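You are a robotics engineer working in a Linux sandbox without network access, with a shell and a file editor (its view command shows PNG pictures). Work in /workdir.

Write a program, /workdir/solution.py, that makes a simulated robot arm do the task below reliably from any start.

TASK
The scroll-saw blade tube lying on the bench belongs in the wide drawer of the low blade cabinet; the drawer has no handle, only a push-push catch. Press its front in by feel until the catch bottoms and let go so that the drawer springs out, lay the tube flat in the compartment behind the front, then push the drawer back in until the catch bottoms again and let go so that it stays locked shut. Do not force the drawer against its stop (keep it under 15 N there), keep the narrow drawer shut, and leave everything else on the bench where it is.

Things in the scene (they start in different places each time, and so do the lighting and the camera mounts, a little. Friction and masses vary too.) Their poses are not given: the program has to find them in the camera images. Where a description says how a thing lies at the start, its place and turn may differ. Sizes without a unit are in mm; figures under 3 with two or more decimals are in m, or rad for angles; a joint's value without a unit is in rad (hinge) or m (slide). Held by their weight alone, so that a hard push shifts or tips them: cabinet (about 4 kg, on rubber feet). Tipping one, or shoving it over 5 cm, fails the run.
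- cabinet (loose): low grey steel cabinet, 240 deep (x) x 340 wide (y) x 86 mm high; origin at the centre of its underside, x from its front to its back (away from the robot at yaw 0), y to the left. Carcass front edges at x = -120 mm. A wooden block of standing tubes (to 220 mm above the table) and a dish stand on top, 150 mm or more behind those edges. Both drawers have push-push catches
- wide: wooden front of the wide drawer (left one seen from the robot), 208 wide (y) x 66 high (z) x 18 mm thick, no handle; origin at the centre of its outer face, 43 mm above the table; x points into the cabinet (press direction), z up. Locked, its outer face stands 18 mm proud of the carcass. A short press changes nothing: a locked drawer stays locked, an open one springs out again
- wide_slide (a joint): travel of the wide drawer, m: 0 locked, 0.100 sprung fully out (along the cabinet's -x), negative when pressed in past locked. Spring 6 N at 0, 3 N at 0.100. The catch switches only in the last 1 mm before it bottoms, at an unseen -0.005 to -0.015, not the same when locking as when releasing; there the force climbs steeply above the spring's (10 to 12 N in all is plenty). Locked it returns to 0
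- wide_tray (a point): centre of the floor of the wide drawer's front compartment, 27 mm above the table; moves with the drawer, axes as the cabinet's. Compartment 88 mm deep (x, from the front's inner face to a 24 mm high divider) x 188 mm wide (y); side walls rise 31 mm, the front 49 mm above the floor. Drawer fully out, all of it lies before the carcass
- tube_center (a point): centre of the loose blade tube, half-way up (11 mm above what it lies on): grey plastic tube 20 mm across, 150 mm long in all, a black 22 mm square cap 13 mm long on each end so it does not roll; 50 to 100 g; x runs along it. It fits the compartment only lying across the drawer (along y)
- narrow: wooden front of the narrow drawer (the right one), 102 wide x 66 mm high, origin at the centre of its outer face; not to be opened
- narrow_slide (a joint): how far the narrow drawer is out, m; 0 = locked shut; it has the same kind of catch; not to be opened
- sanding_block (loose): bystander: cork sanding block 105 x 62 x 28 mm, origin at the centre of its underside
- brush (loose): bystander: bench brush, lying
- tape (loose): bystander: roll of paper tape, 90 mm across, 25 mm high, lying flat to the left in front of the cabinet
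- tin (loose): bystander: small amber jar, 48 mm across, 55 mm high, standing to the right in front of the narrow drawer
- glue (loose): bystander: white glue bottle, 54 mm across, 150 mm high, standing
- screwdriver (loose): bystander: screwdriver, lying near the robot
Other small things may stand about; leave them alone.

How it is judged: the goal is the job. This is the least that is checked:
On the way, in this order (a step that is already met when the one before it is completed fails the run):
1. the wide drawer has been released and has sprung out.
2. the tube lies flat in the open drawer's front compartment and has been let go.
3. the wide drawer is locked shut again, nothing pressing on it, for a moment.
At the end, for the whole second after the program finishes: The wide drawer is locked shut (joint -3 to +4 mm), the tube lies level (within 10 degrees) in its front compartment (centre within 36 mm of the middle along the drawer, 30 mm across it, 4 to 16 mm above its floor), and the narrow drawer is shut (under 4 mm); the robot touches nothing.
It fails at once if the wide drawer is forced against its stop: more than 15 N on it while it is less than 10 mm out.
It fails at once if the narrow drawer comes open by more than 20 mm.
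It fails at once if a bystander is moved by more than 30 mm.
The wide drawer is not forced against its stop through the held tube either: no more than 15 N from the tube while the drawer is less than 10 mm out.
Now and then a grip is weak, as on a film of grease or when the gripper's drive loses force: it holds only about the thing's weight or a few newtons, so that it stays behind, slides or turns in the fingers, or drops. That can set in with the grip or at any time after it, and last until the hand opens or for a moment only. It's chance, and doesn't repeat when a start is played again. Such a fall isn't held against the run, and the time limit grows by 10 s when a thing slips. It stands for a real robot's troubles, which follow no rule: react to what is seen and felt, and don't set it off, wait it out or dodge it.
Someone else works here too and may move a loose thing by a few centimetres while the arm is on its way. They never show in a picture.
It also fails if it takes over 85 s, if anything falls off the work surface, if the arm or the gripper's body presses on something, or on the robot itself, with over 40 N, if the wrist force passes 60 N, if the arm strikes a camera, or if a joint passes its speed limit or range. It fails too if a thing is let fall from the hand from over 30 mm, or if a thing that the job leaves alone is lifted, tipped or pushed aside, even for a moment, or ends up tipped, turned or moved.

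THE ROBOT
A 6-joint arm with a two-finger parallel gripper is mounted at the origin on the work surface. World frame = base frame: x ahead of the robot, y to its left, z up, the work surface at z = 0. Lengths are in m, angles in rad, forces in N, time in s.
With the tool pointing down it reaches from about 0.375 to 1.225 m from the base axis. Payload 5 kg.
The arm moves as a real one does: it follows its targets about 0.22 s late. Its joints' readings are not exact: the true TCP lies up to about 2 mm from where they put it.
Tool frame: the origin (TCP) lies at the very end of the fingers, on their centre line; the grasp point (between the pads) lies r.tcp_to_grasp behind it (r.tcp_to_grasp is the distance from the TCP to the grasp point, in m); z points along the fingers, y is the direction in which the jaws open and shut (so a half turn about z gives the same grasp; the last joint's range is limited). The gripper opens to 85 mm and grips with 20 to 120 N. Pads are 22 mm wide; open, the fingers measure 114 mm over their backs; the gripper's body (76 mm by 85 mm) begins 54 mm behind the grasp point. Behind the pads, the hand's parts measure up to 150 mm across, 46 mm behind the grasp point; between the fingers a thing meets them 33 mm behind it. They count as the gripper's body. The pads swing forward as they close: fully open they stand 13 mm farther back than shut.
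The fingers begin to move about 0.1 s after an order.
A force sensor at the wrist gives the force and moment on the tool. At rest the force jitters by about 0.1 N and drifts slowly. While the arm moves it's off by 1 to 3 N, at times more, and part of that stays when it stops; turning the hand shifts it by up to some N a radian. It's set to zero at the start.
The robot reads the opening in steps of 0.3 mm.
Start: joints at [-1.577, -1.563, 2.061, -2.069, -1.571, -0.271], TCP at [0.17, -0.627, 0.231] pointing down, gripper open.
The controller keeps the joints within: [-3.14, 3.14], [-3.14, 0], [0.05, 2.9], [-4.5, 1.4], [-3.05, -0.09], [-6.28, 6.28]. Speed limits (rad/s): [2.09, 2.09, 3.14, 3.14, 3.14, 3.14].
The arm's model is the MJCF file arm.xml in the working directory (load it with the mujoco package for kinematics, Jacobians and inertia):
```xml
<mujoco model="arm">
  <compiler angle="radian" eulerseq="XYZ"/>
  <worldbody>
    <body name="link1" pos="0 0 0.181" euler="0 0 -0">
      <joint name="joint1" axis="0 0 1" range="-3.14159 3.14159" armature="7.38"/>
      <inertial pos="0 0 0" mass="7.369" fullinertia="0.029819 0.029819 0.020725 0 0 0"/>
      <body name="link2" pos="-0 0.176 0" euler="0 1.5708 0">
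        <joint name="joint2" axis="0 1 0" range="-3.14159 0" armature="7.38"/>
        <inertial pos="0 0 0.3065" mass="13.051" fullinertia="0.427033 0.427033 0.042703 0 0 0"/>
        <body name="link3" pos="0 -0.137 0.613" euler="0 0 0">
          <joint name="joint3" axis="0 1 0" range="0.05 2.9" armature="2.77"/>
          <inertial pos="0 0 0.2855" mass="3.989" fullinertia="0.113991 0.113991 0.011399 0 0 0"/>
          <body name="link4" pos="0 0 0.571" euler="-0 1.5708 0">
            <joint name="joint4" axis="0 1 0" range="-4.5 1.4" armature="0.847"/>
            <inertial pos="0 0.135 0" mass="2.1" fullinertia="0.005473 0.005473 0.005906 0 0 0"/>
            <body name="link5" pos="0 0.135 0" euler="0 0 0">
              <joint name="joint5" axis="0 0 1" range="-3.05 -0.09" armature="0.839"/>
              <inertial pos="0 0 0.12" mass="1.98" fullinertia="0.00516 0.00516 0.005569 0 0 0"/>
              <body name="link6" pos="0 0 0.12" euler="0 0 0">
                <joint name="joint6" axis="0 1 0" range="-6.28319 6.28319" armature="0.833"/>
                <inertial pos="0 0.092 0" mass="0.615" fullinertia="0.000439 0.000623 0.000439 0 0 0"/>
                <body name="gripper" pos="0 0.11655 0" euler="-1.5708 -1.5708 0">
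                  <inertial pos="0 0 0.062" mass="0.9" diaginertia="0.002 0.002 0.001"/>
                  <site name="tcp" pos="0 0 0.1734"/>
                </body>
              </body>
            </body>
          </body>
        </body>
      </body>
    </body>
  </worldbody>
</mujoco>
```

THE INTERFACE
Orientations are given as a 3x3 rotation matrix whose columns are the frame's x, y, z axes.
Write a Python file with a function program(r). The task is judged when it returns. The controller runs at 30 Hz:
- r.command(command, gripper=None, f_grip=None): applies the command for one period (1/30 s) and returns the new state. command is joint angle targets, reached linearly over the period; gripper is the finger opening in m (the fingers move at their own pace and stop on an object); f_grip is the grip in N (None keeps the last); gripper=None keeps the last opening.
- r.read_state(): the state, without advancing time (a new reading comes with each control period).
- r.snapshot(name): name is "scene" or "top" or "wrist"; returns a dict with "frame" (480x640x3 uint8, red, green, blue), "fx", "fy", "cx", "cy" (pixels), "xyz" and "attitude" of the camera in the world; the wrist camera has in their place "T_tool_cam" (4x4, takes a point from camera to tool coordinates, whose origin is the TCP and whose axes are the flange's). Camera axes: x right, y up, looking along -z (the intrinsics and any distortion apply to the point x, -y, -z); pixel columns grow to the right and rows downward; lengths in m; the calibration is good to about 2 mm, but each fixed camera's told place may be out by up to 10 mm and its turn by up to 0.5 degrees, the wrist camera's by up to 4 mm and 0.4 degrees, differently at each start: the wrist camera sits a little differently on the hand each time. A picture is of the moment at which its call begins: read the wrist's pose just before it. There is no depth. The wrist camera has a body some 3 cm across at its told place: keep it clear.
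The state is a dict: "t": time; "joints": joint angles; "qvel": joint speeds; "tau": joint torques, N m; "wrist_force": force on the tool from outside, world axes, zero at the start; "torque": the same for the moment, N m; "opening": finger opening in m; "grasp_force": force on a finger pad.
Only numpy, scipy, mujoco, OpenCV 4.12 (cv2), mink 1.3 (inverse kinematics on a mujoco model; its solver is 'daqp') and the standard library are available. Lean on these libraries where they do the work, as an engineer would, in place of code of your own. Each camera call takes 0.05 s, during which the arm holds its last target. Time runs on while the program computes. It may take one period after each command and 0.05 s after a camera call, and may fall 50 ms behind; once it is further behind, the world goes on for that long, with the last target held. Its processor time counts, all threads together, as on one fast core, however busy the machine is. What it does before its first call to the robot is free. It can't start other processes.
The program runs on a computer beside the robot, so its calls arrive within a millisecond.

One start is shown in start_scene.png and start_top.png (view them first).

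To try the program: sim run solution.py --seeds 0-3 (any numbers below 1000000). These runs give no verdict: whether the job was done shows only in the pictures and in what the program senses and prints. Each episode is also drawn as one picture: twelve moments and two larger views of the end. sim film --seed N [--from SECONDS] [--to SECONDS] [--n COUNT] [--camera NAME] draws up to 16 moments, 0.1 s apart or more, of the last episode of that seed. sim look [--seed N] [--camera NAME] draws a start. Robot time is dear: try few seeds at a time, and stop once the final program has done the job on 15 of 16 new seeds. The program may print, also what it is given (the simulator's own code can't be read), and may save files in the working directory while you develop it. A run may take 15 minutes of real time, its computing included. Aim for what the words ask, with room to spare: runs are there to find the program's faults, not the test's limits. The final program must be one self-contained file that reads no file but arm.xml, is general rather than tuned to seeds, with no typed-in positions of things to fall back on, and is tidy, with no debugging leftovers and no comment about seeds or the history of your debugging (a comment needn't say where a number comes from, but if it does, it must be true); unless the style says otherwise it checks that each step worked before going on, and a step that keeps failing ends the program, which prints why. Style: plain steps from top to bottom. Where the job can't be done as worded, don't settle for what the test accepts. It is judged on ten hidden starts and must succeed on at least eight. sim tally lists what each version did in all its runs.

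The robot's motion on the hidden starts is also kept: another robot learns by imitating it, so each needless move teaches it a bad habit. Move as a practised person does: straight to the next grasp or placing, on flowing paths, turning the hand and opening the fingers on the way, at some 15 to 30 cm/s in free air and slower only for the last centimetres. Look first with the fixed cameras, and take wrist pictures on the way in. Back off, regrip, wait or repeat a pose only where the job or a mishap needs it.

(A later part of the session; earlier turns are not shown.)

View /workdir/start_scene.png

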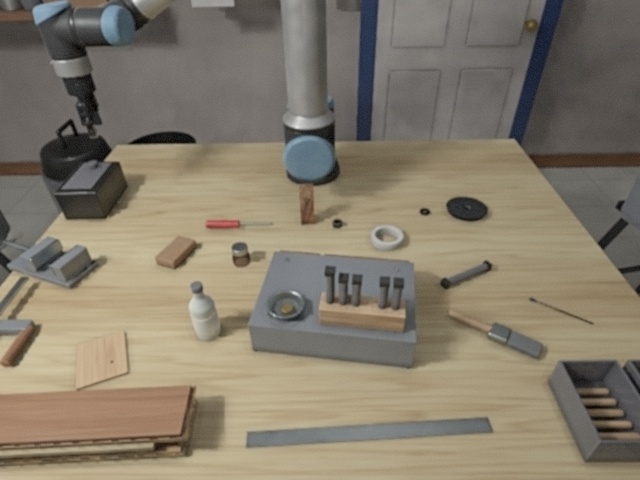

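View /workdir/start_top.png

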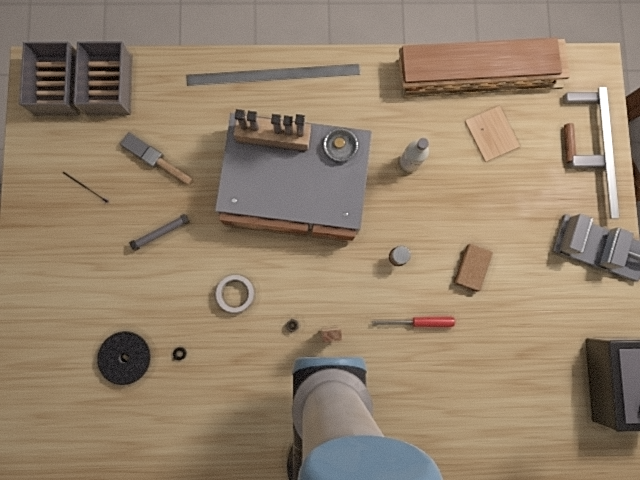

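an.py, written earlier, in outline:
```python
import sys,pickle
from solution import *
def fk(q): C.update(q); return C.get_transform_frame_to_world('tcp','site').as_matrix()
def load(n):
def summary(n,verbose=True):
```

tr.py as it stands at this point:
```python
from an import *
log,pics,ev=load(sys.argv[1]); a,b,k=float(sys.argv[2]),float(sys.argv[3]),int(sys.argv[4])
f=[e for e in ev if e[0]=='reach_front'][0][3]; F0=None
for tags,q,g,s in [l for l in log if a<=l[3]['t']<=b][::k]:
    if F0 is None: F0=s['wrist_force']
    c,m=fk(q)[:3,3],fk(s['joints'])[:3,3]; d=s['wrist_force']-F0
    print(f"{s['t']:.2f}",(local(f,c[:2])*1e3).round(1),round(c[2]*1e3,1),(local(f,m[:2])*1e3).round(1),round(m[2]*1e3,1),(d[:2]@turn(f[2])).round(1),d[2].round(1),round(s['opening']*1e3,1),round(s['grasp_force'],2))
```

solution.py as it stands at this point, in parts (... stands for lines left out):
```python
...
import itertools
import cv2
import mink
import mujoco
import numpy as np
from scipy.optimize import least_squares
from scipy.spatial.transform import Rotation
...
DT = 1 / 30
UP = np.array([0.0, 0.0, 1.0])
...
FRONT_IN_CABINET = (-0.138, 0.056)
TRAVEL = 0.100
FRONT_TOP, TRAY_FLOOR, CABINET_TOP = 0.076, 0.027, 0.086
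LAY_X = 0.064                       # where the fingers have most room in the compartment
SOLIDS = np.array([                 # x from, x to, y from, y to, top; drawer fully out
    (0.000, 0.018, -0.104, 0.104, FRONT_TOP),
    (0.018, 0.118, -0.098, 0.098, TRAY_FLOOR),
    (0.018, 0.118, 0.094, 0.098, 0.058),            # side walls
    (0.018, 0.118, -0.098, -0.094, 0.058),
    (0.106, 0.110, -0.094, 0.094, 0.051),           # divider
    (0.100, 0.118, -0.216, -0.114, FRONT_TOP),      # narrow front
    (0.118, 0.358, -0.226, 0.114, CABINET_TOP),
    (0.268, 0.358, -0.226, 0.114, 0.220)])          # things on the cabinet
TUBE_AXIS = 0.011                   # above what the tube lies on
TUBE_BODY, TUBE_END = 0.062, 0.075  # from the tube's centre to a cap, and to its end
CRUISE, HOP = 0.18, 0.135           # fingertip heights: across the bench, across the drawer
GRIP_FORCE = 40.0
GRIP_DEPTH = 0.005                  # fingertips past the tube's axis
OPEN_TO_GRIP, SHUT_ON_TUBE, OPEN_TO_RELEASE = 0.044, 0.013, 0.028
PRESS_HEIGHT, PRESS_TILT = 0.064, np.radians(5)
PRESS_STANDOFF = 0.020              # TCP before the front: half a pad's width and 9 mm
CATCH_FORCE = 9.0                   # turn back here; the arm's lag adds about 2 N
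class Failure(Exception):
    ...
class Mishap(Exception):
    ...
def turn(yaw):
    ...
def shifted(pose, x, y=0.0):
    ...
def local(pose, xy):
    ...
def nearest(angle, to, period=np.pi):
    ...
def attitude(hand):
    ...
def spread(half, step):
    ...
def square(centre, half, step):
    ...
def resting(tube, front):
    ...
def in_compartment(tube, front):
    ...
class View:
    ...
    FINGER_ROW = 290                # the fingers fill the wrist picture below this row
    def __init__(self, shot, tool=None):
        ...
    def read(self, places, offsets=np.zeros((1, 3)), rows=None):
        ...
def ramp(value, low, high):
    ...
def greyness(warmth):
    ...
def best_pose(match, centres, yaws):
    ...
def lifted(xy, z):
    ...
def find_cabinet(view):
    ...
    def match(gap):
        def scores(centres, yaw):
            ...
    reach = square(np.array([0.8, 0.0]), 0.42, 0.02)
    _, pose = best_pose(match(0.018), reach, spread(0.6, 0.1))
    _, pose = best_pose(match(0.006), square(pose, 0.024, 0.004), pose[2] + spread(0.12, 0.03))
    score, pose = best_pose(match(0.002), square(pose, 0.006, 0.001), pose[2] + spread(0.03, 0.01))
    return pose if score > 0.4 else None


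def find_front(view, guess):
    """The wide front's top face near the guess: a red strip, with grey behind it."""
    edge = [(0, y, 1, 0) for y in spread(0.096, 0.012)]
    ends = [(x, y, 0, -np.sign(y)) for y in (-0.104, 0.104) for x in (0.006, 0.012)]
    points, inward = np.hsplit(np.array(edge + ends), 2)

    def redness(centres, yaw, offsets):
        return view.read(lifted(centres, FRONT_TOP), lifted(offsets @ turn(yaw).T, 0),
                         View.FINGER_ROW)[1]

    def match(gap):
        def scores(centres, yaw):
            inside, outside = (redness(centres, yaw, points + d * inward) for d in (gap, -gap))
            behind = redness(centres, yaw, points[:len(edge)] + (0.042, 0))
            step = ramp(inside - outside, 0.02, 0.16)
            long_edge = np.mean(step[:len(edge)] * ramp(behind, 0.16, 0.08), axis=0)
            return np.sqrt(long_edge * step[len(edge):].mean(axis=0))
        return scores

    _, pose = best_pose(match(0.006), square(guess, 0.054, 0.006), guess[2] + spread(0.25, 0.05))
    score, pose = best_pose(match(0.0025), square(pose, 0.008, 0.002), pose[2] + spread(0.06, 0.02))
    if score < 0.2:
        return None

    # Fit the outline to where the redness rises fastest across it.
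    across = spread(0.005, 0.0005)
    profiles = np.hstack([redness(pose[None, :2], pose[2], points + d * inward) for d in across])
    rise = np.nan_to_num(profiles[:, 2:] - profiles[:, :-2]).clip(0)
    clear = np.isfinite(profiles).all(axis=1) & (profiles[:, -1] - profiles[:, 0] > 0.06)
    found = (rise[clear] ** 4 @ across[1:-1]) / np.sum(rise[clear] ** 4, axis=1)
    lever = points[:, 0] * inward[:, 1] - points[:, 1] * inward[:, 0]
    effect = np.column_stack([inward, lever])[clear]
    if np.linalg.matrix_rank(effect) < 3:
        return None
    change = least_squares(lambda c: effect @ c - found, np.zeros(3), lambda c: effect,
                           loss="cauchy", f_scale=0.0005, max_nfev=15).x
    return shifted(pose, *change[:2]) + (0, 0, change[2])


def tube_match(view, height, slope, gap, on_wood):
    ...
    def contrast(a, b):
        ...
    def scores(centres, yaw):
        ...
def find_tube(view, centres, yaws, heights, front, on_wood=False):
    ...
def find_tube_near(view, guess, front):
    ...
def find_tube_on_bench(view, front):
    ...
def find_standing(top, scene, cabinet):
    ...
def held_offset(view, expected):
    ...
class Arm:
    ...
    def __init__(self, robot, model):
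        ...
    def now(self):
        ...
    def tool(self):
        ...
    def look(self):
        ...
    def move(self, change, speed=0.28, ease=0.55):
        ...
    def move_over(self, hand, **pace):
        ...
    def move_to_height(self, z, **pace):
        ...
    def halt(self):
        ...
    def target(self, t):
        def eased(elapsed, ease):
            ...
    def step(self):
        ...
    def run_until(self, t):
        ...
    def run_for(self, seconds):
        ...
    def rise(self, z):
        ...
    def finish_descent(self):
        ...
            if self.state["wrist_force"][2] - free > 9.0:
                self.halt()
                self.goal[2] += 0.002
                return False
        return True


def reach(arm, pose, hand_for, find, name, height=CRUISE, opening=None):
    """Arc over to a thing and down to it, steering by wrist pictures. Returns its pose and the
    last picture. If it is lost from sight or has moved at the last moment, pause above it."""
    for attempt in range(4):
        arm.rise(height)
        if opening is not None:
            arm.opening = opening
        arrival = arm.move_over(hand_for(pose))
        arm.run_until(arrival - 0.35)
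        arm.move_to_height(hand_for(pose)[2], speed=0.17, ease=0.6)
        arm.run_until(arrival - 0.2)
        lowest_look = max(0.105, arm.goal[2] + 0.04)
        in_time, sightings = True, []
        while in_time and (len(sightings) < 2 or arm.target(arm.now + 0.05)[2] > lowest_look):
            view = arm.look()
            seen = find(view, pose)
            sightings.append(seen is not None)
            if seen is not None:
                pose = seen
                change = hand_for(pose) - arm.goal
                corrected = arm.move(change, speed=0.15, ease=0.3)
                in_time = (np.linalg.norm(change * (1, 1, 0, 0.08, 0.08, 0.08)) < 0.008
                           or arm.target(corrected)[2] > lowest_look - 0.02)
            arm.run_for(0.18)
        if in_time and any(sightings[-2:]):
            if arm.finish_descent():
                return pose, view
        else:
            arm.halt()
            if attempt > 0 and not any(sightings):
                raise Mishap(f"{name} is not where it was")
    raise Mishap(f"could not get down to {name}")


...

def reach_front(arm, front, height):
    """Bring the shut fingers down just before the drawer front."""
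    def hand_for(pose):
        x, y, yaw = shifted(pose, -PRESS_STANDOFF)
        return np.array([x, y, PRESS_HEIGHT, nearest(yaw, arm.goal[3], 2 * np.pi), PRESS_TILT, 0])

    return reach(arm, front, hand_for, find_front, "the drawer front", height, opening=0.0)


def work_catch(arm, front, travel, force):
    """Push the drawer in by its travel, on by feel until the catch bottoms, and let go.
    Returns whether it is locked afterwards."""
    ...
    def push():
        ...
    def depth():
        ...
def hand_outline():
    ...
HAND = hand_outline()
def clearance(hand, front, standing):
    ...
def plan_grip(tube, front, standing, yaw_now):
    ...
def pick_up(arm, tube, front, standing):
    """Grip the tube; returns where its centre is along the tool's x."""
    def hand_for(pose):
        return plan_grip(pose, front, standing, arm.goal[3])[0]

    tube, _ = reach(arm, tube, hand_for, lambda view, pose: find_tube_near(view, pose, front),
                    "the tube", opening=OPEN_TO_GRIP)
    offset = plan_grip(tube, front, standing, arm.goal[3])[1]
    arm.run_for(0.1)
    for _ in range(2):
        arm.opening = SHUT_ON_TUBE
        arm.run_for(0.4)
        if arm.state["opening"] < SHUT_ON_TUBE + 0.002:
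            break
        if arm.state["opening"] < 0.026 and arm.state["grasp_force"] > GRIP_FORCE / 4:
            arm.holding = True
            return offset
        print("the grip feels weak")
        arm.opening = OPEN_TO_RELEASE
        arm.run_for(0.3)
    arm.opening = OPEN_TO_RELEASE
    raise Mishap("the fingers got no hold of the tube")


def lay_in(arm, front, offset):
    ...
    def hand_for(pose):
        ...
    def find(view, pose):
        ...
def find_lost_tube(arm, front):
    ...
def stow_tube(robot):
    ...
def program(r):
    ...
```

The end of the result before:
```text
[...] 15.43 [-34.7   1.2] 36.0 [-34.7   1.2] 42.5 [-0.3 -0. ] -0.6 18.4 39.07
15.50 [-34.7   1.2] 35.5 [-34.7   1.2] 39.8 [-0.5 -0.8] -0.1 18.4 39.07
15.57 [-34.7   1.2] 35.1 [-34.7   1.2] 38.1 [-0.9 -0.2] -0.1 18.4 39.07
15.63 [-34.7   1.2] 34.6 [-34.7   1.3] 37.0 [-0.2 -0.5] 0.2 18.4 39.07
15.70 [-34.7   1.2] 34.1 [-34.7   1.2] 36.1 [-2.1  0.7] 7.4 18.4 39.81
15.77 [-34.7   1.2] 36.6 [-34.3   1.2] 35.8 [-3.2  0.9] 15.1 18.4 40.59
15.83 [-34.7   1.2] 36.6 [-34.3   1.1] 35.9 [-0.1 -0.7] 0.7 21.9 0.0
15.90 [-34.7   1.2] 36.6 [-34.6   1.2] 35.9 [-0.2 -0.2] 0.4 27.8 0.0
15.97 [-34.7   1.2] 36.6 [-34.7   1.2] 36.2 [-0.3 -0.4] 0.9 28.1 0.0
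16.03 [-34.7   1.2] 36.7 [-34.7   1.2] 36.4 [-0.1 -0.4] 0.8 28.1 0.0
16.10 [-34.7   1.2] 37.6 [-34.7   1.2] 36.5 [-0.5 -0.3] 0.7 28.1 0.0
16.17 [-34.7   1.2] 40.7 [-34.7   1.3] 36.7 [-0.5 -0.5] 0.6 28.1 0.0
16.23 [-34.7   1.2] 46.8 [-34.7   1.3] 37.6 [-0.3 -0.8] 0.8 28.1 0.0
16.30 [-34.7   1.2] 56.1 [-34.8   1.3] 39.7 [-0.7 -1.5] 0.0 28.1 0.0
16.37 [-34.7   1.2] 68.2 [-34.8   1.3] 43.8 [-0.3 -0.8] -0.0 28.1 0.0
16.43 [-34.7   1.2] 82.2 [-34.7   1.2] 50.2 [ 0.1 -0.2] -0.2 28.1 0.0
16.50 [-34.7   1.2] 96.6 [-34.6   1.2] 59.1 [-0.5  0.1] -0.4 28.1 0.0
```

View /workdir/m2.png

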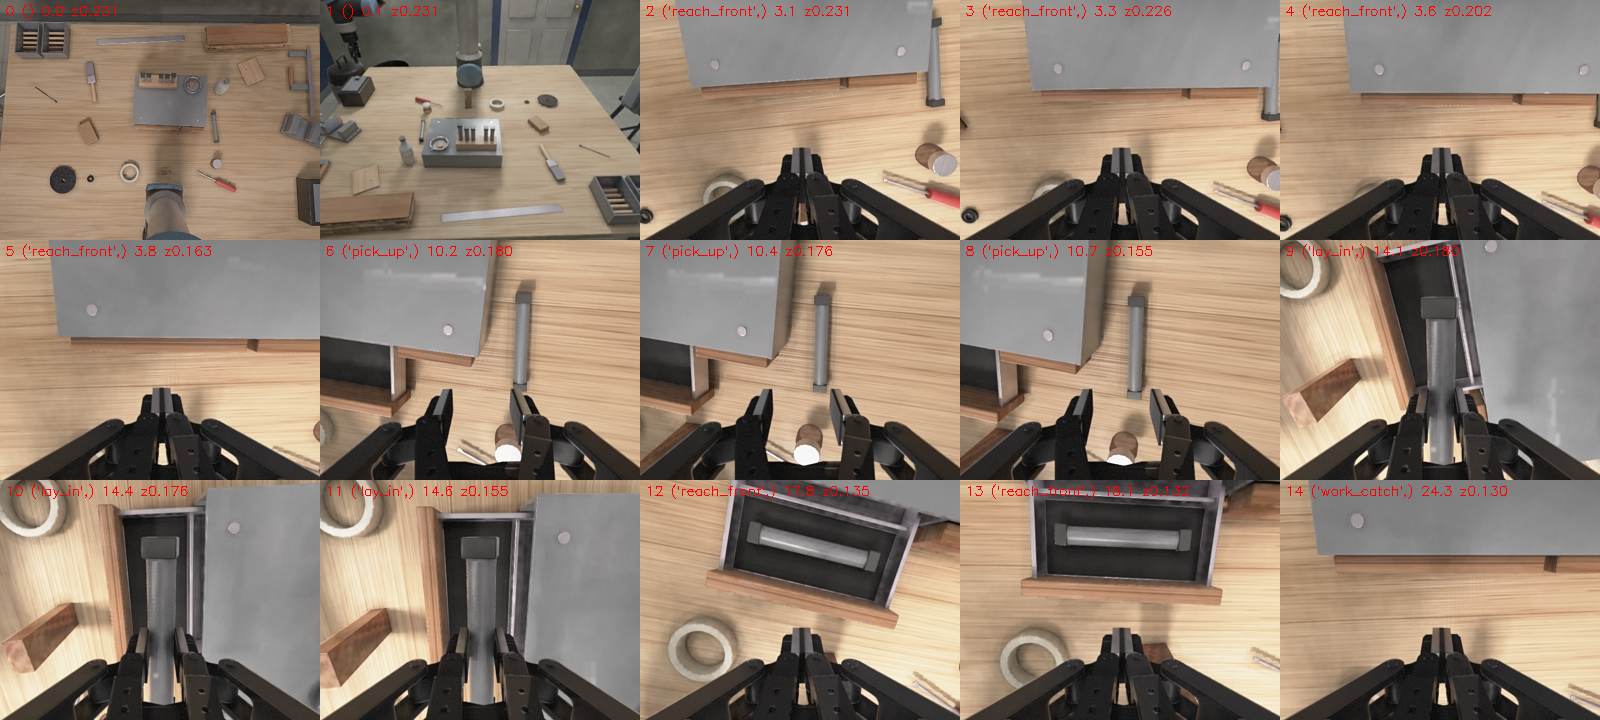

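```bash
cd /workdir; python - <<'E'
s=open('solution.py').read()
def rep(a,b):
    global s
    assert s.count(a)==1,(s.count(a),a); s=s.replace(a,b)
rep("def reach(arm, pose, hand_for, find, name, height=CRUISE, opening=None):","def reach(arm, pose, hand_for, find, name, height=CRUISE, lowest_look=0.105, opening=None):")
rep("        lowest_look = max(0.105, arm.goal[2] + 0.04)\n","")
rep('''                    "the tube", opening=OPEN_TO_GRIP)''','''                    "the tube", lowest_look=resting(tube, front)[0] + 0.045, opening=OPEN_TO_GRIP)''')
open('solution.py','w').write(s)
E
cat > t7.py <<'E'
import solution,inspect
from an import *
src=inspect.getsource(find_front).replace("    if score < 0.2:","    i_,o_=(redness(pose[None,:2],pose[2],points+d*inward) for d in (.004,-.004)); print('%.2f(%.2f/%.2f)'%(score,np.nanmedian(i_),np.nanmedian(o_)),end=' ')\n    if score < 0.2:")
exec(src,solution.__dict__)
for n in sys.argv[1:]:
    log,pics,ev=load(n)
    for e in [e for e in ev if e[0]=='find_front' and e[3] is not None]:
        p=min(pics,key=lambda p:abs(p[1]+.05-e[1])); solution.find_front(View(p[4],fk(p[2])),e[3])
    print()
E
python t7.py data/run_*; mv data/run_* old
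cat > inj.py <<'E'
def _inject(s,g,f):
    m=s.mem
    if 'lay_in' in s.tags and 't0' not in m: m['t0']=s.last['t']
    if 't0' in m and _T<=s.last['t']-m['t0']<_T+.06: return .024,f
    return g,f
E
i=0; for ts in "0.1 1" "1.3 2" "1.6 3" "1.55 6" "2.65 1"; do set -- $ts; (cat solution.py wrap.py inj.py; echo "_T=$1") > dev.py; echo "== drop at $1"; sim run dev.py --seeds $2; done; python an.py q $(ls -tr data/run_*)
```

```text
0.53(0.26/0.15) 0.46(0.26/0.15) 0.47(0.26/0.15) 0.51(0.26/0.15) 0.47(0.29/0.08) 0.53(0.29/0.08) 0.52(0.28/0.08) 0.87(0.27/0.09) 0.92(0.27/0.09) 0.53(0.27/0.15) 
0.42(0.23/0.14) 0.45(0.23/0.13) 0.44(0.24/0.13) 0.49(0.24/0.13) 0.34(0.26/0.14) 0.43(0.26/0.14) 0.45(0.25/0.14) 0.62(0.26/0.14) 0.60(0.25/0.14) 0.45(0.25/0.14) 
0.58(0.26/0.13) 0.55(0.26/0.12) 0.57(0.26/0.12) 0.63(0.26/0.11) 0.38(0.25/0.08) 0.42(0.25/0.10) 0.38(0.24/0.11) 0.54(0.24/0.13) 0.68(0.27/0.12) 0.66(0.26/0.12) 
0.22(0.26/0.20) 0.22(0.26/0.19) 0.28(0.26/0.19) 0.28(0.26/0.18) 0.35(0.25/0.15) 0.33(0.25/0.15) 0.34(0.26/0.16) 0.53(0.26/0.16) 0.56(0.26/0.16) 0.25(0.27/0.19) 
0.51(0.25/0.13) 0.45(0.26/0.14) 0.48(0.26/0.15) 0.53(0.26/0.14) 0.56(0.27/0.09) 0.55(0.27/0.09) 0.72(0.26/0.12) 0.74(0.25/0.11) 0.46(0.25/0.14) 
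0.49(0.26/0.15) 0.47(0.27/0.15) 0.45(0.27/0.15) 0.46(0.27/0.15) 0.46(0.27/0.08) 0.54(0.27/0.08) 0.55(0.27/0.08) 0.77(0.27/0.08) 0.93(0.27/0.09) 0.47(0.27/0.15) 
== drop at 0.1
seed 1: ran (26.67 s)
  peaks (forces smoothed over 0.04 s; joint_speed as a share of its limit): {'wrist_N': 15.11, 'joint_speed': 0.46}
  printed:
    done: the tube is in the drawer and the drawer is locked
    data/run_1270528107.pkl
seed 1 drawn, picture: /workdir/pics/film_25_1.png
1 run
== drop at 1.3
seed 2: ran (32.27 s, 0.12 s of it while the program computed)
  peaks (forces smoothed over 0.04 s; joint_speed as a share of its limit): {'wrist_N': 10.43, 'joint_speed': 0.5}; upsets: ['tube was moved 19 mm at 10.6 s']
  printed:
    the tube slipped out of the fingers
    done: the tube is in the drawer and the drawer is locked
    data/run_6414134628.pkl
seed 2 drawn, picture: /workdir/pics/film_26_2.png
1 run
== drop at 1.6
seed 3: ran (31.83 s, 0.2 s of it while the program computed)
  peaks (forces smoothed over 0.04 s; joint_speed as a share of its limit): {'wrist_N': 14.67, 'joint_speed': 0.46}
  printed:
    the tube slipped out of the fingers
    done: the tube is in the drawer and the drawer is locked
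    data/run_9887930306.pkl
seed 3 drawn, picture: /workdir/pics/film_27_3.png
1 run
== drop at 1.55
seed 6: ran (31.33 s, 0.23 s of it while the program computed)
  peaks (forces smoothed over 0.04 s; joint_speed as a share of its limit): {'wrist_N': 11.82, 'joint_speed': 0.46}
  printed:
    the tube slipped out of the fingers
    done: the tube is in the drawer and the drawer is locked
    data/run_2108907167.pkl
seed 6 drawn, picture: /workdir/pics/film_28_6.png
1 run
== drop at 2.65
seed 1: ran (27.09 s, 0.06 s of it while the program computed)
  peaks (forces smoothed over 0.04 s; joint_speed as a share of its limit): {'wrist_N': 10.3, 'joint_speed': 0.46}
  printed:
    done: the tube is in the drawer and the drawer is locked
    data/run_7409507509.pkl
seed 1 drawn, picture: /workdir/pics/film_29_1.png
1 run
data/run_1270528107.pkl
  catch 4.8-8.9 -> False padpeak 10.9 at 8.2 wrist there [-10.   -0.8   2. ] max|F| 10.2
  pick_up 8.9-12.6 0.0 maxdF [2.3 2.  8. ] zmin 0.0063
  lay_in 12.6-16.6 [0.4866 0.064  0.1395] maxdF [ 2.8  1.3 17.9] zmin 0.0359
  catch 19.6-25.4 -> True padpeak 10.1 at 23.9 wrist there [-8.6 -1.3  0.8] max|F| 9.2
data/run_6414134628.pkl
  catch 4.9-9.2 -> False padpeak 10.8 at 8.5 wrist there [-10.    1.    2.8] max|F| 10.5
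  pick_up 9.2-12.7 0.0 maxdF [ 2.5  2.3 10.6] zmin 0.0063
  lay_in 12.7-14.3 EXC maxdF [1.8 1.9 1.9] zmin 0.0065
  pick_up 15.8-18.7 0.0 maxdF [1.4 2.6 3.6] zmin 0.0365
  lay_in 18.7-22.0 [ 0.3889  0.1617 -0.1234] maxdF [1.1 2.1 2.7] zmin 0.0346
  catch 24.9-31.0 -> True padpeak 10.3 at 29.5 wrist there [-10.1   0.9   1.6] max|F| 10.3
data/run_9887930306.pkl
  catch 4.8-9.1 -> False padpeak 10.8 at 8.3 wrist there [-10.1  -0.6   1.9] max|F| 10.4
  pick_up 9.1-12.6 0.0 maxdF [2.4 2.3 7.4] zmin 0.0063
  lay_in 12.6-14.4 EXC maxdF [3.  1.4 3.9] zmin 0.0263
  pick_up 16.0-18.7 -0.014 maxdF [1.5 1.8 2.6] zmin 0.0568
  lay_in 18.7-21.8 [0.4548 0.0708 0.0293] maxdF [ 2.7  1.4 16.9] zmin 0.0366
  catch 24.7-30.5 -> True padpeak 10.1 at 29.1 wrist there [-9.5 -0.2  1.9] max|F| 9.7
data/run_2108907167.pkl
  catch 4.5-8.8 -> False padpeak 10.6 at 8.0 wrist there [-10.    0.6   1.4] max|F| 10.1
  pick_up 8.8-12.2 0.0 maxdF [ 3.6  3.5 10.2] zmin 0.0077
  lay_in 12.2-14.0 EXC maxdF [2.3 6.1 2.5] zmin 0.0189
  pick_up 15.6-18.3 0.0 maxdF [1.5 2.1 3.1] zmin 0.0511
  lay_in 18.3-21.6 [ 0.3998  0.0383 -0.0327] maxdF [ 2.2  1.2 10.9] zmin 0.0346
  catch 24.6-30.0 -> True padpeak 10.2 at 28.6 wrist there [-9.5  0.1  1.4] max|F| 9.8
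data/run_7409507509.pkl
  catch 4.9-9.0 -> False padpeak 10.7 at 8.2 wrist there [-10.   -1.6   1.9] max|F| 10.3
  pick_up 9.0-12.6 0.0 maxdF [2.3 1.9 8.4] zmin 0.0063
  lay_in 12.6-17.0 [0.4866 0.064  0.1396] maxdF [ 1.6  1.5 12.3] zmin 0.0332
  catch 20.0-25.8 -> True padpeak 10.1 at 24.4 wrist there [-9.4 -1.5  1.1] max|F| 9.7
```

```bash
cd /workdir; cat > rs.py <<'E'
from an import *
ims=[]
for n in sys.argv[1:]:
    log,pics,ev=load(n); row=[]
    for e in ev:
        if e[0]=='find_tube' and e[1]>13: print('  ',round(e[1],2),e[3])
    k=[i for i,p in enumerate(pics) if 'find_lost_tube' in p[3]][0]
    sel=[pics[k]]+[p for p in pics[k+1:] if 'pick_up' in p[3]][-1:]+[p for p in pics[k+1:] if 'lay_in' in p[3]][-1:]+[p for p in pics[k+1:] if 'reach_front' in p[3]][-1:]
    row=[cv2.resize(p[4]['frame'][...,::-1],(480,360),interpolation=cv2.INTER_AREA) for p in sel]
    while len(row)<4: row.append(row[0]*0)
    ims.append(np.hstack(row)); print()
cv2.imwrite('m.png',np.vstack(ims))
E
python rs.py data/run_6414134628.pkl data/run_9887930306.pkl data/run_2108907167.pkl; python tr.py data/run_7409507509.pkl 15.1 15.9 1
```

View /workdir/m.png

```text
   15.85 (np.float32(0.7257695), array([0.4931, 0.3149, 1.071 ]))
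   16.82 (np.float32(0.68838453), array([0.492 , 0.3138, 1.0706]))
   17.07 (np.float32(0.69723153), array([0.4917, 0.3139, 1.0686]))
   17.32 (np.float32(0.7717006), array([0.4916, 0.3139, 1.07  ]))
   17.57 (np.float32(0.74585116), array([0.4916, 0.3143, 1.0686]))
   24.95 (np.float32(0.8825978), array([0.4515, 0.1559, 1.4418]))

   16.03 (np.float32(0.8130653), array([0.5287, 0.1161, 1.4365]))
   17.0 (np.float32(0.9050074), array([0.5287, 0.1166, 1.4331]))
   17.25 (np.float32(0.8953289), array([0.5288, 0.1166, 1.4351]))
   17.5 (np.float32(0.9022895), array([0.5286, 0.1166, 1.4271]))
   24.68 (np.float32(0.93978155), array([0.5204, 0.0738, 1.5885]))

   15.55 (np.float32(0.876006), array([ 0.4578, -0.0032,  1.1756]))
   16.53 (np.float32(0.89980423), array([ 0.4575, -0.0034,  1.1823]))
   16.78 (np.float32(0.9181087), array([ 0.4576, -0.0034,  1.1813]))
   17.03 (np.float32(0.89407915), array([ 0.4574, -0.003 ,  1.1777]))
   24.55 (np.float32(0.87876785), array([0.4648, 0.0359, 1.5361]))

15.12 [-36.5  -1.5] 150.7 [-35.1   3.8] 171.3 [0. 0.] 0.0 18.4 39.05
15.16 [-36.7  -1.9] 145.6 [-35.4   2.7] 169.1 [0.1 0.5] 0.9 18.4 39.06
15.19 [-36.8  -2.2] 140.2 [-35.4   1.8] 166.4 [0.3 0.3] -0.1 18.4 39.06
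15.22 [-37.   -2.6] 134.6 [-35.6   1. ] 162.9 [0.3 0.6] -0.3 18.4 39.06
15.26 [-37.1  -2.9] 129.0 [-35.8   0.3] 159.0 [0.5 1.3] -0.1 18.4 39.06
15.29 [-37.2  -3.2] 123.3 [-35.9  -0.4] 154.7 [-0.3  1.3] -0.1 18.4 39.06
15.38 [-37.4  -3.7] 109.2 [-36.3  -1.6] 143.0 [ 1.4 -0.6] -1.2 18.4 39.05
15.41 [-37.4  -3.8] 103.5 [-36.5  -2. ] 138.5 [0.8 0.7] 1.4 18.4 39.06
15.44 [-37.5  -3.8] 97.8 [-36.4  -2.4] 133.7 [0.6 0.2] 1.4 18.4 39.06
15.47 [-37.5  -3.9] 92.2 [-36.5  -2.7] 128.4 [0.4 0. ] 1.0 18.4 39.06
15.51 [-37.5  -3.9] 86.5 [-36.5  -3. ] 122.8 [1.  1.3] -0.0 18.4 39.06
15.54 [-37.6  -3.9] 80.9 [-36.6  -3.2] 117.0 [-0.1  0.9] -0.2 18.4 39.06
15.57 [-37.6  -4. ] 75.3 [-36.7  -3.4] 111.3 [-0.5  0.8] -0.4 18.4 39.06
15.61 [-37.6  -4. ] 70.0 [-36.8  -3.6] 105.5 [0.1 0.5] -0.8 18.4 39.06
15.64 [-37.6  -4. ] 64.9 [-36.8  -3.7] 99.8 [-0.3  0.5] -0.8 18.4 39.05
15.68 [-37.6  -4. ] 60.1 [-36.9  -3.8] 94.1 [-0.2  1.4] -0.6 18.4 39.06
15.71 [-37.6  -4. ] 55.8 [-37.   -3.9] 88.5 [-0.3  0.7] -1.0 18.4 39.05
15.74 [-37.6  -4. ] 51.8 [-37.   -3.9] 83.1 [0.3 2. ] -1.3 18.4 39.05
15.78 [-37.6  -4. ] 48.3 [-37.1  -4. ] 77.8 [0.6 0.9] -2.1 18.4 39.05
15.81 [-37.6  -4. ] 45.3 [-37.1  -4. ] 72.7 [0.9 0.9] -1.5 18.4 39.05
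15.84 [-37.6  -4. ] 42.8 [-37.2  -4. ] 67.9 [0.  0.1] -0.9 18.4 39.05
15.88 [-37.6  -4. ] 40.7 [-37.3  -4. ] 63.4 [-0.1  0.3] -0.6 18.4 39.05
```

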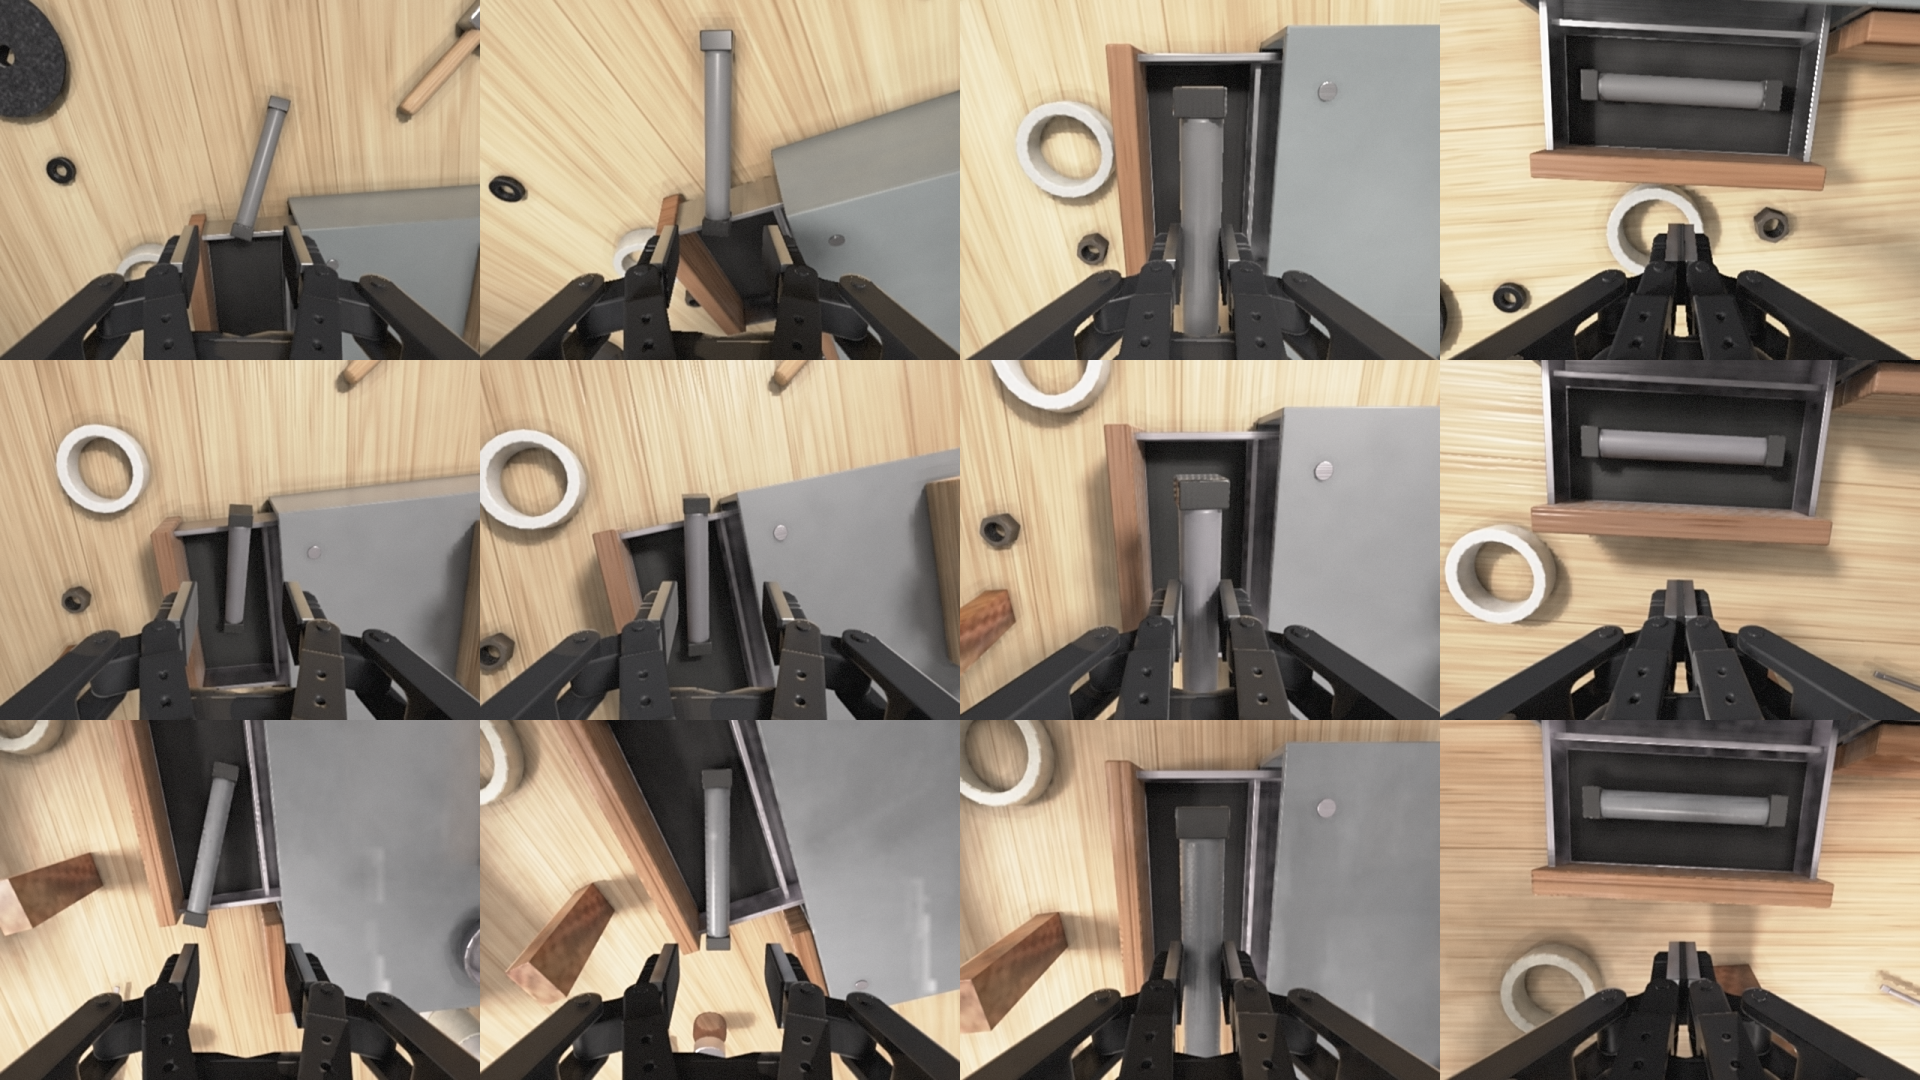

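```bash
cd /workdir; mv data/run_* old; cat > t8.py <<'E'
from an import *
import glob
np.set_printoptions(precision=2)
for n in sorted(glob.glob('old/run_*')):
    log,pics,ev=load(n)
    E=[e for e in ev if e[0]=='find_front' and e[3] is not None]
    for e in (E[1],E[3],E[-4],E[-2]):
        p=min(pics,key=lambda p:abs(p[1]+.05-e[1])); v=View(p[4],fk(p[2])); f=e[3]
        g=lambda x:v.read(lifted(np.array([shifted(f,x,y)[:2] for y in spread(.096,.004)]),.076),rows=290)[:,0]
        i,o,o2=g(.004),g(-.004),g(-.016)
        print(n[-8:-4],np.nanmedian(i,1),np.nanmedian(o,1),'diff',np.nanmedian(i-o,1),'p10',np.nanpercentile((i-o)*np.array([[1],[1],[-1]]),10,axis=1),'bg',np.nanmedian(o-o2,1))
E
python t8.py
```

```text
8107 [0.44 0.26 4.87] [0.36 0.15 5.15] diff [ 0.08  0.11 -0.28] p10 [0.05 0.1  0.23] bg [-0.01 -0.   -0.03]
8107 [0.44 0.26 4.92] [0.37 0.15 5.2 ] diff [ 0.06  0.11 -0.27] p10 [0.03 0.1  0.22] bg [ 0.    0.01 -0.05]
8107 [0.49 0.29 4.99] [0.29 0.08 5.4 ] diff [ 0.19  0.21 -0.41] p10 [0.16 0.19 0.37] bg [ 0.04  0.02 -0.04]
8107 [0.46 0.27 5.01] [0.3  0.09 5.36] diff [ 0.14  0.17 -0.35] p10 [0.1  0.15 0.25] bg [ 0.03  0.01 -0.04]
7167 [0.48 0.26 4.89] [0.39 0.19 4.89] diff [ 0.1   0.07 -0.05] p10 [ 0.02  0.04 -0.1 ] bg [ 0.01  0.   -0.1 ]
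7167 [0.49 0.26 4.9 ] [0.36 0.17 5.13] diff [ 0.14  0.1  -0.25] p10 [0.06 0.06 0.09] bg [-0.02 -0.01 -0.  ]
7167 [0.48 0.26 5.06] [0.32 0.13 5.32] diff [ 0.13  0.11 -0.23] p10 [0.07 0.07 0.08] bg [-0.01 -0.   -0.01]
7167 [0.49 0.26 5.02] [0.36 0.17 5.12] diff [ 0.12  0.09 -0.02] p10 [ 0.08  0.07 -0.05] bg [-0.01 -0.01 -0.04]
7972 [0.44 0.26 4.87] [0.36 0.15 5.16] diff [ 0.08  0.11 -0.28] p10 [0.05 0.1  0.23] bg [-0.01 -0.   -0.02]
7972 [0.44 0.26 4.92] [0.37 0.15 5.2 ] diff [ 0.06  0.11 -0.27] p10 [0.03 0.1  0.22] bg [ 0.    0.01 -0.05]
7972 [0.49 0.29 5.  ] [0.29 0.08 5.4 ] diff [ 0.19  0.21 -0.4 ] p10 [0.16 0.19 0.37] bg [ 0.04  0.02 -0.04]
7972 [0.46 0.27 5.01] [0.3  0.09 5.36] diff [ 0.14  0.17 -0.35] p10 [0.1  0.15 0.25] bg [ 0.03  0.01 -0.03]
8140 [0.42 0.23 4.77] [0.32 0.13 4.57] diff [0.1 0.1 0.2] p10 [ 0.07  0.09 -0.32] bg [-0.01 -0.   -0.13]
8140 [0.45 0.25 4.77] [0.31 0.13 4.61] diff [0.14 0.12 0.13] p10 [ 0.13  0.11 -0.19] bg [-0.02 -0.01 -0.12]
8140 [0.46 0.26 5.  ] [0.33 0.14 4.89] diff [ 0.15  0.13 -0.17] p10 [ 0.09  0.1  -0.13] bg [-0.03 -0.02 -0.15]
8140 [0.46 0.25 4.92] [0.34 0.14 4.73] diff [0.12 0.11 0.17] p10 [ 0.1   0.1  -0.24] bg [-0.01 -0.   -0.12]
4415 [0.45 0.26 4.73] [0.33 0.12 5.13] diff [ 0.12  0.14 -0.38] p10 [0.09 0.12 0.32] bg [ 0.02  0.02 -0.1 ]
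4415 [0.45 0.26 4.82] [0.3  0.11 5.29] diff [ 0.13  0.15 -0.4 ] p10 [0.09 0.12 0.35] bg [ 0.03  0.02 -0.08]
4415 [0.37 0.23 5.11] [0.3  0.1  5.35] diff [ 0.07  0.12 -0.23] p10 [0.04 0.1  0.16] bg [ 0.05  0.03 -0.07]
4415 [0.46 0.27 4.83] [0.33 0.12 5.21] diff [ 0.13  0.14 -0.39] p10 [-0.02  0.06  0.09] bg [ 0.02  0.01 -0.02]
4628 [0.5  0.27 4.81] [0.37 0.15 5.12] diff [ 0.13  0.11 -0.3 ] p10 [0.08 0.09 0.25] bg [ 0.01  0.01 -0.07]
4628 [0.5  0.27 4.83] [0.37 0.15 5.13] diff [ 0.13  0.11 -0.3 ] p10 [0.07 0.09 0.22] bg [ 0.01  0.01 -0.06]
4628 [0.52 0.27 5.02] [0.28 0.08 5.39] diff [ 0.23  0.18 -0.35] p10 [ 0.17  0.14 -0.04] bg [ 0.02  0.01 -0.01]
4628 [0.51 0.27 5.02] [0.28 0.08 5.35] diff [ 0.2   0.17 -0.31] p10 [ 0.16  0.14 -0.08] bg [-0.   -0.    0.05]
6938 [0.48 0.26 4.89] [0.39 0.19 4.89] diff [ 0.1   0.07 -0.05] p10 [ 0.02  0.04 -0.1 ] bg [ 0.01  0.   -0.1 ]
6938 [0.49 0.26 4.9 ] [0.36 0.17 5.13] diff [ 0.14  0.1  -0.25] p10 [0.06 0.06 0.09] bg [-0.02 -0.01 -0.  ]
6938 [0.48 0.26 5.07] [0.33 0.14 5.3 ] diff [ 0.12  0.11 -0.21] p10 [0.07 0.07 0.06] bg [-0.   -0.   -0.01]
6938 [0.49 0.26 5.03] [0.36 0.17 5.13] diff [ 0.13  0.09 -0.02] p10 [ 0.08  0.07 -0.05] bg [-0.01 -0.   -0.04]
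6108 [0.49 0.28 4.74] [0.3  0.12 5.17] diff [ 0.19  0.16 -0.43] p10 [0.15 0.13 0.38] bg [-0.01 -0.01 -0.  ]
6108 [0.5  0.28 4.78] [0.3  0.12 5.21] diff [ 0.2   0.16 -0.42] p10 [0.15 0.14 0.36] bg [-0.02 -0.01  0.01]
6108 [0.53 0.3  5.01] [0.26 0.08 5.42] diff [ 0.26  0.22 -0.41] p10 [0.26 0.21 0.36] bg [-0.02 -0.01  0.01]
6108 [0.5  0.28 5.  ] [0.28 0.09 5.39] diff [ 0.22  0.19 -0.4 ] p10 [0.19 0.17 0.3 ] bg [ 0.    0.   -0.01]
7509 [0.44 0.26 4.87] [0.36 0.15 5.16] diff [ 0.08  0.11 -0.28] p10 [0.05 0.1  0.23] bg [-0.01 -0.   -0.03]
7509 [0.44 0.26 4.92] [0.37 0.15 5.2 ] diff [ 0.06  0.11 -0.27] p10 [0.03 0.1  0.22] bg [ 0.    0.01 -0.05]
7509 [0.48 0.29 5.  ] [0.29 0.08 5.4 ] diff [ 0.19  0.21 -0.41] p10 [0.16 0.18 0.37] bg [ 0.05  0.02 -0.04]
7509 [0.46 0.27 5.01] [0.3  0.09 5.36] diff [ 0.14  0.17 -0.34] p10 [0.1  0.15 0.25] bg [ 0.03  0.01 -0.04]
6537 [0.47 0.26 4.79] [0.32 0.14 5.27] diff [ 0.11  0.11 -0.43] p10 [0.08 0.09 0.31] bg [-0.    0.   -0.01]
6537 [0.46 0.26 4.84] [0.36 0.16 5.21] diff [ 0.11  0.1  -0.37] p10 [0.07 0.09 0.32] bg [ 0.04  0.03 -0.09]
6537 [0.5  0.27 4.97] [0.31 0.11 5.38] diff [ 0.18  0.16 -0.39] p10 [0.14 0.15 0.36] bg [ 0.06  0.03 -0.05]
6537 [0.46 0.26 4.89] [0.33 0.12 5.33] diff [ 0.13  0.12 -0.45] p10 [0.05 0.07 0.29] bg [ 0.03  0.02 -0.04]
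4316 [0.5  0.27 4.81] [0.37 0.15 5.12] diff [ 0.13  0.11 -0.3 ] p10 [0.08 0.09 0.25] bg [ 0.01  0.01 -0.07]
4316 [0.5  0.27 4.83] [0.37 0.15 5.13] diff [ 0.13  0.11 -0.3 ] p10 [0.07 0.09 0.22] bg [ 0.01  0.01 -0.06]
4316 [0.52 0.27 5.03] [0.28 0.08 5.39] diff [ 0.22  0.18 -0.34] p10 [0.17 0.14 0.02] bg [ 0.03  0.01 -0.02]
4316 [0.51 0.27 5.02] [0.28 0.08 5.35] diff [ 0.2   0.17 -0.32] p10 [ 0.16  0.13 -0.1 ] bg [-0.   -0.    0.05]
0306 [0.42 0.23 4.77] [0.32 0.13 4.57] diff [0.1 0.1 0.2] p10 [ 0.07  0.09 -0.32] bg [-0.01 -0.   -0.13]
0306 [0.45 0.25 4.77] [0.31 0.13 4.61] diff [0.14 0.12 0.13] p10 [ 0.13  0.11 -0.19] bg [-0.02 -0.01 -0.12]
0306 [0.47 0.26 4.95] [0.33 0.14 4.83] diff [ 0.14  0.12 -0.05] p10 [ 0.09  0.1  -0.12] bg [-0.03 -0.02 -0.17]
0306 [0.46 0.25 4.92] [0.33 0.14 4.73] diff [0.12 0.11 0.18] p10 [ 0.1   0.1  -0.24] bg [-0.01 -0.   -0.12]
```

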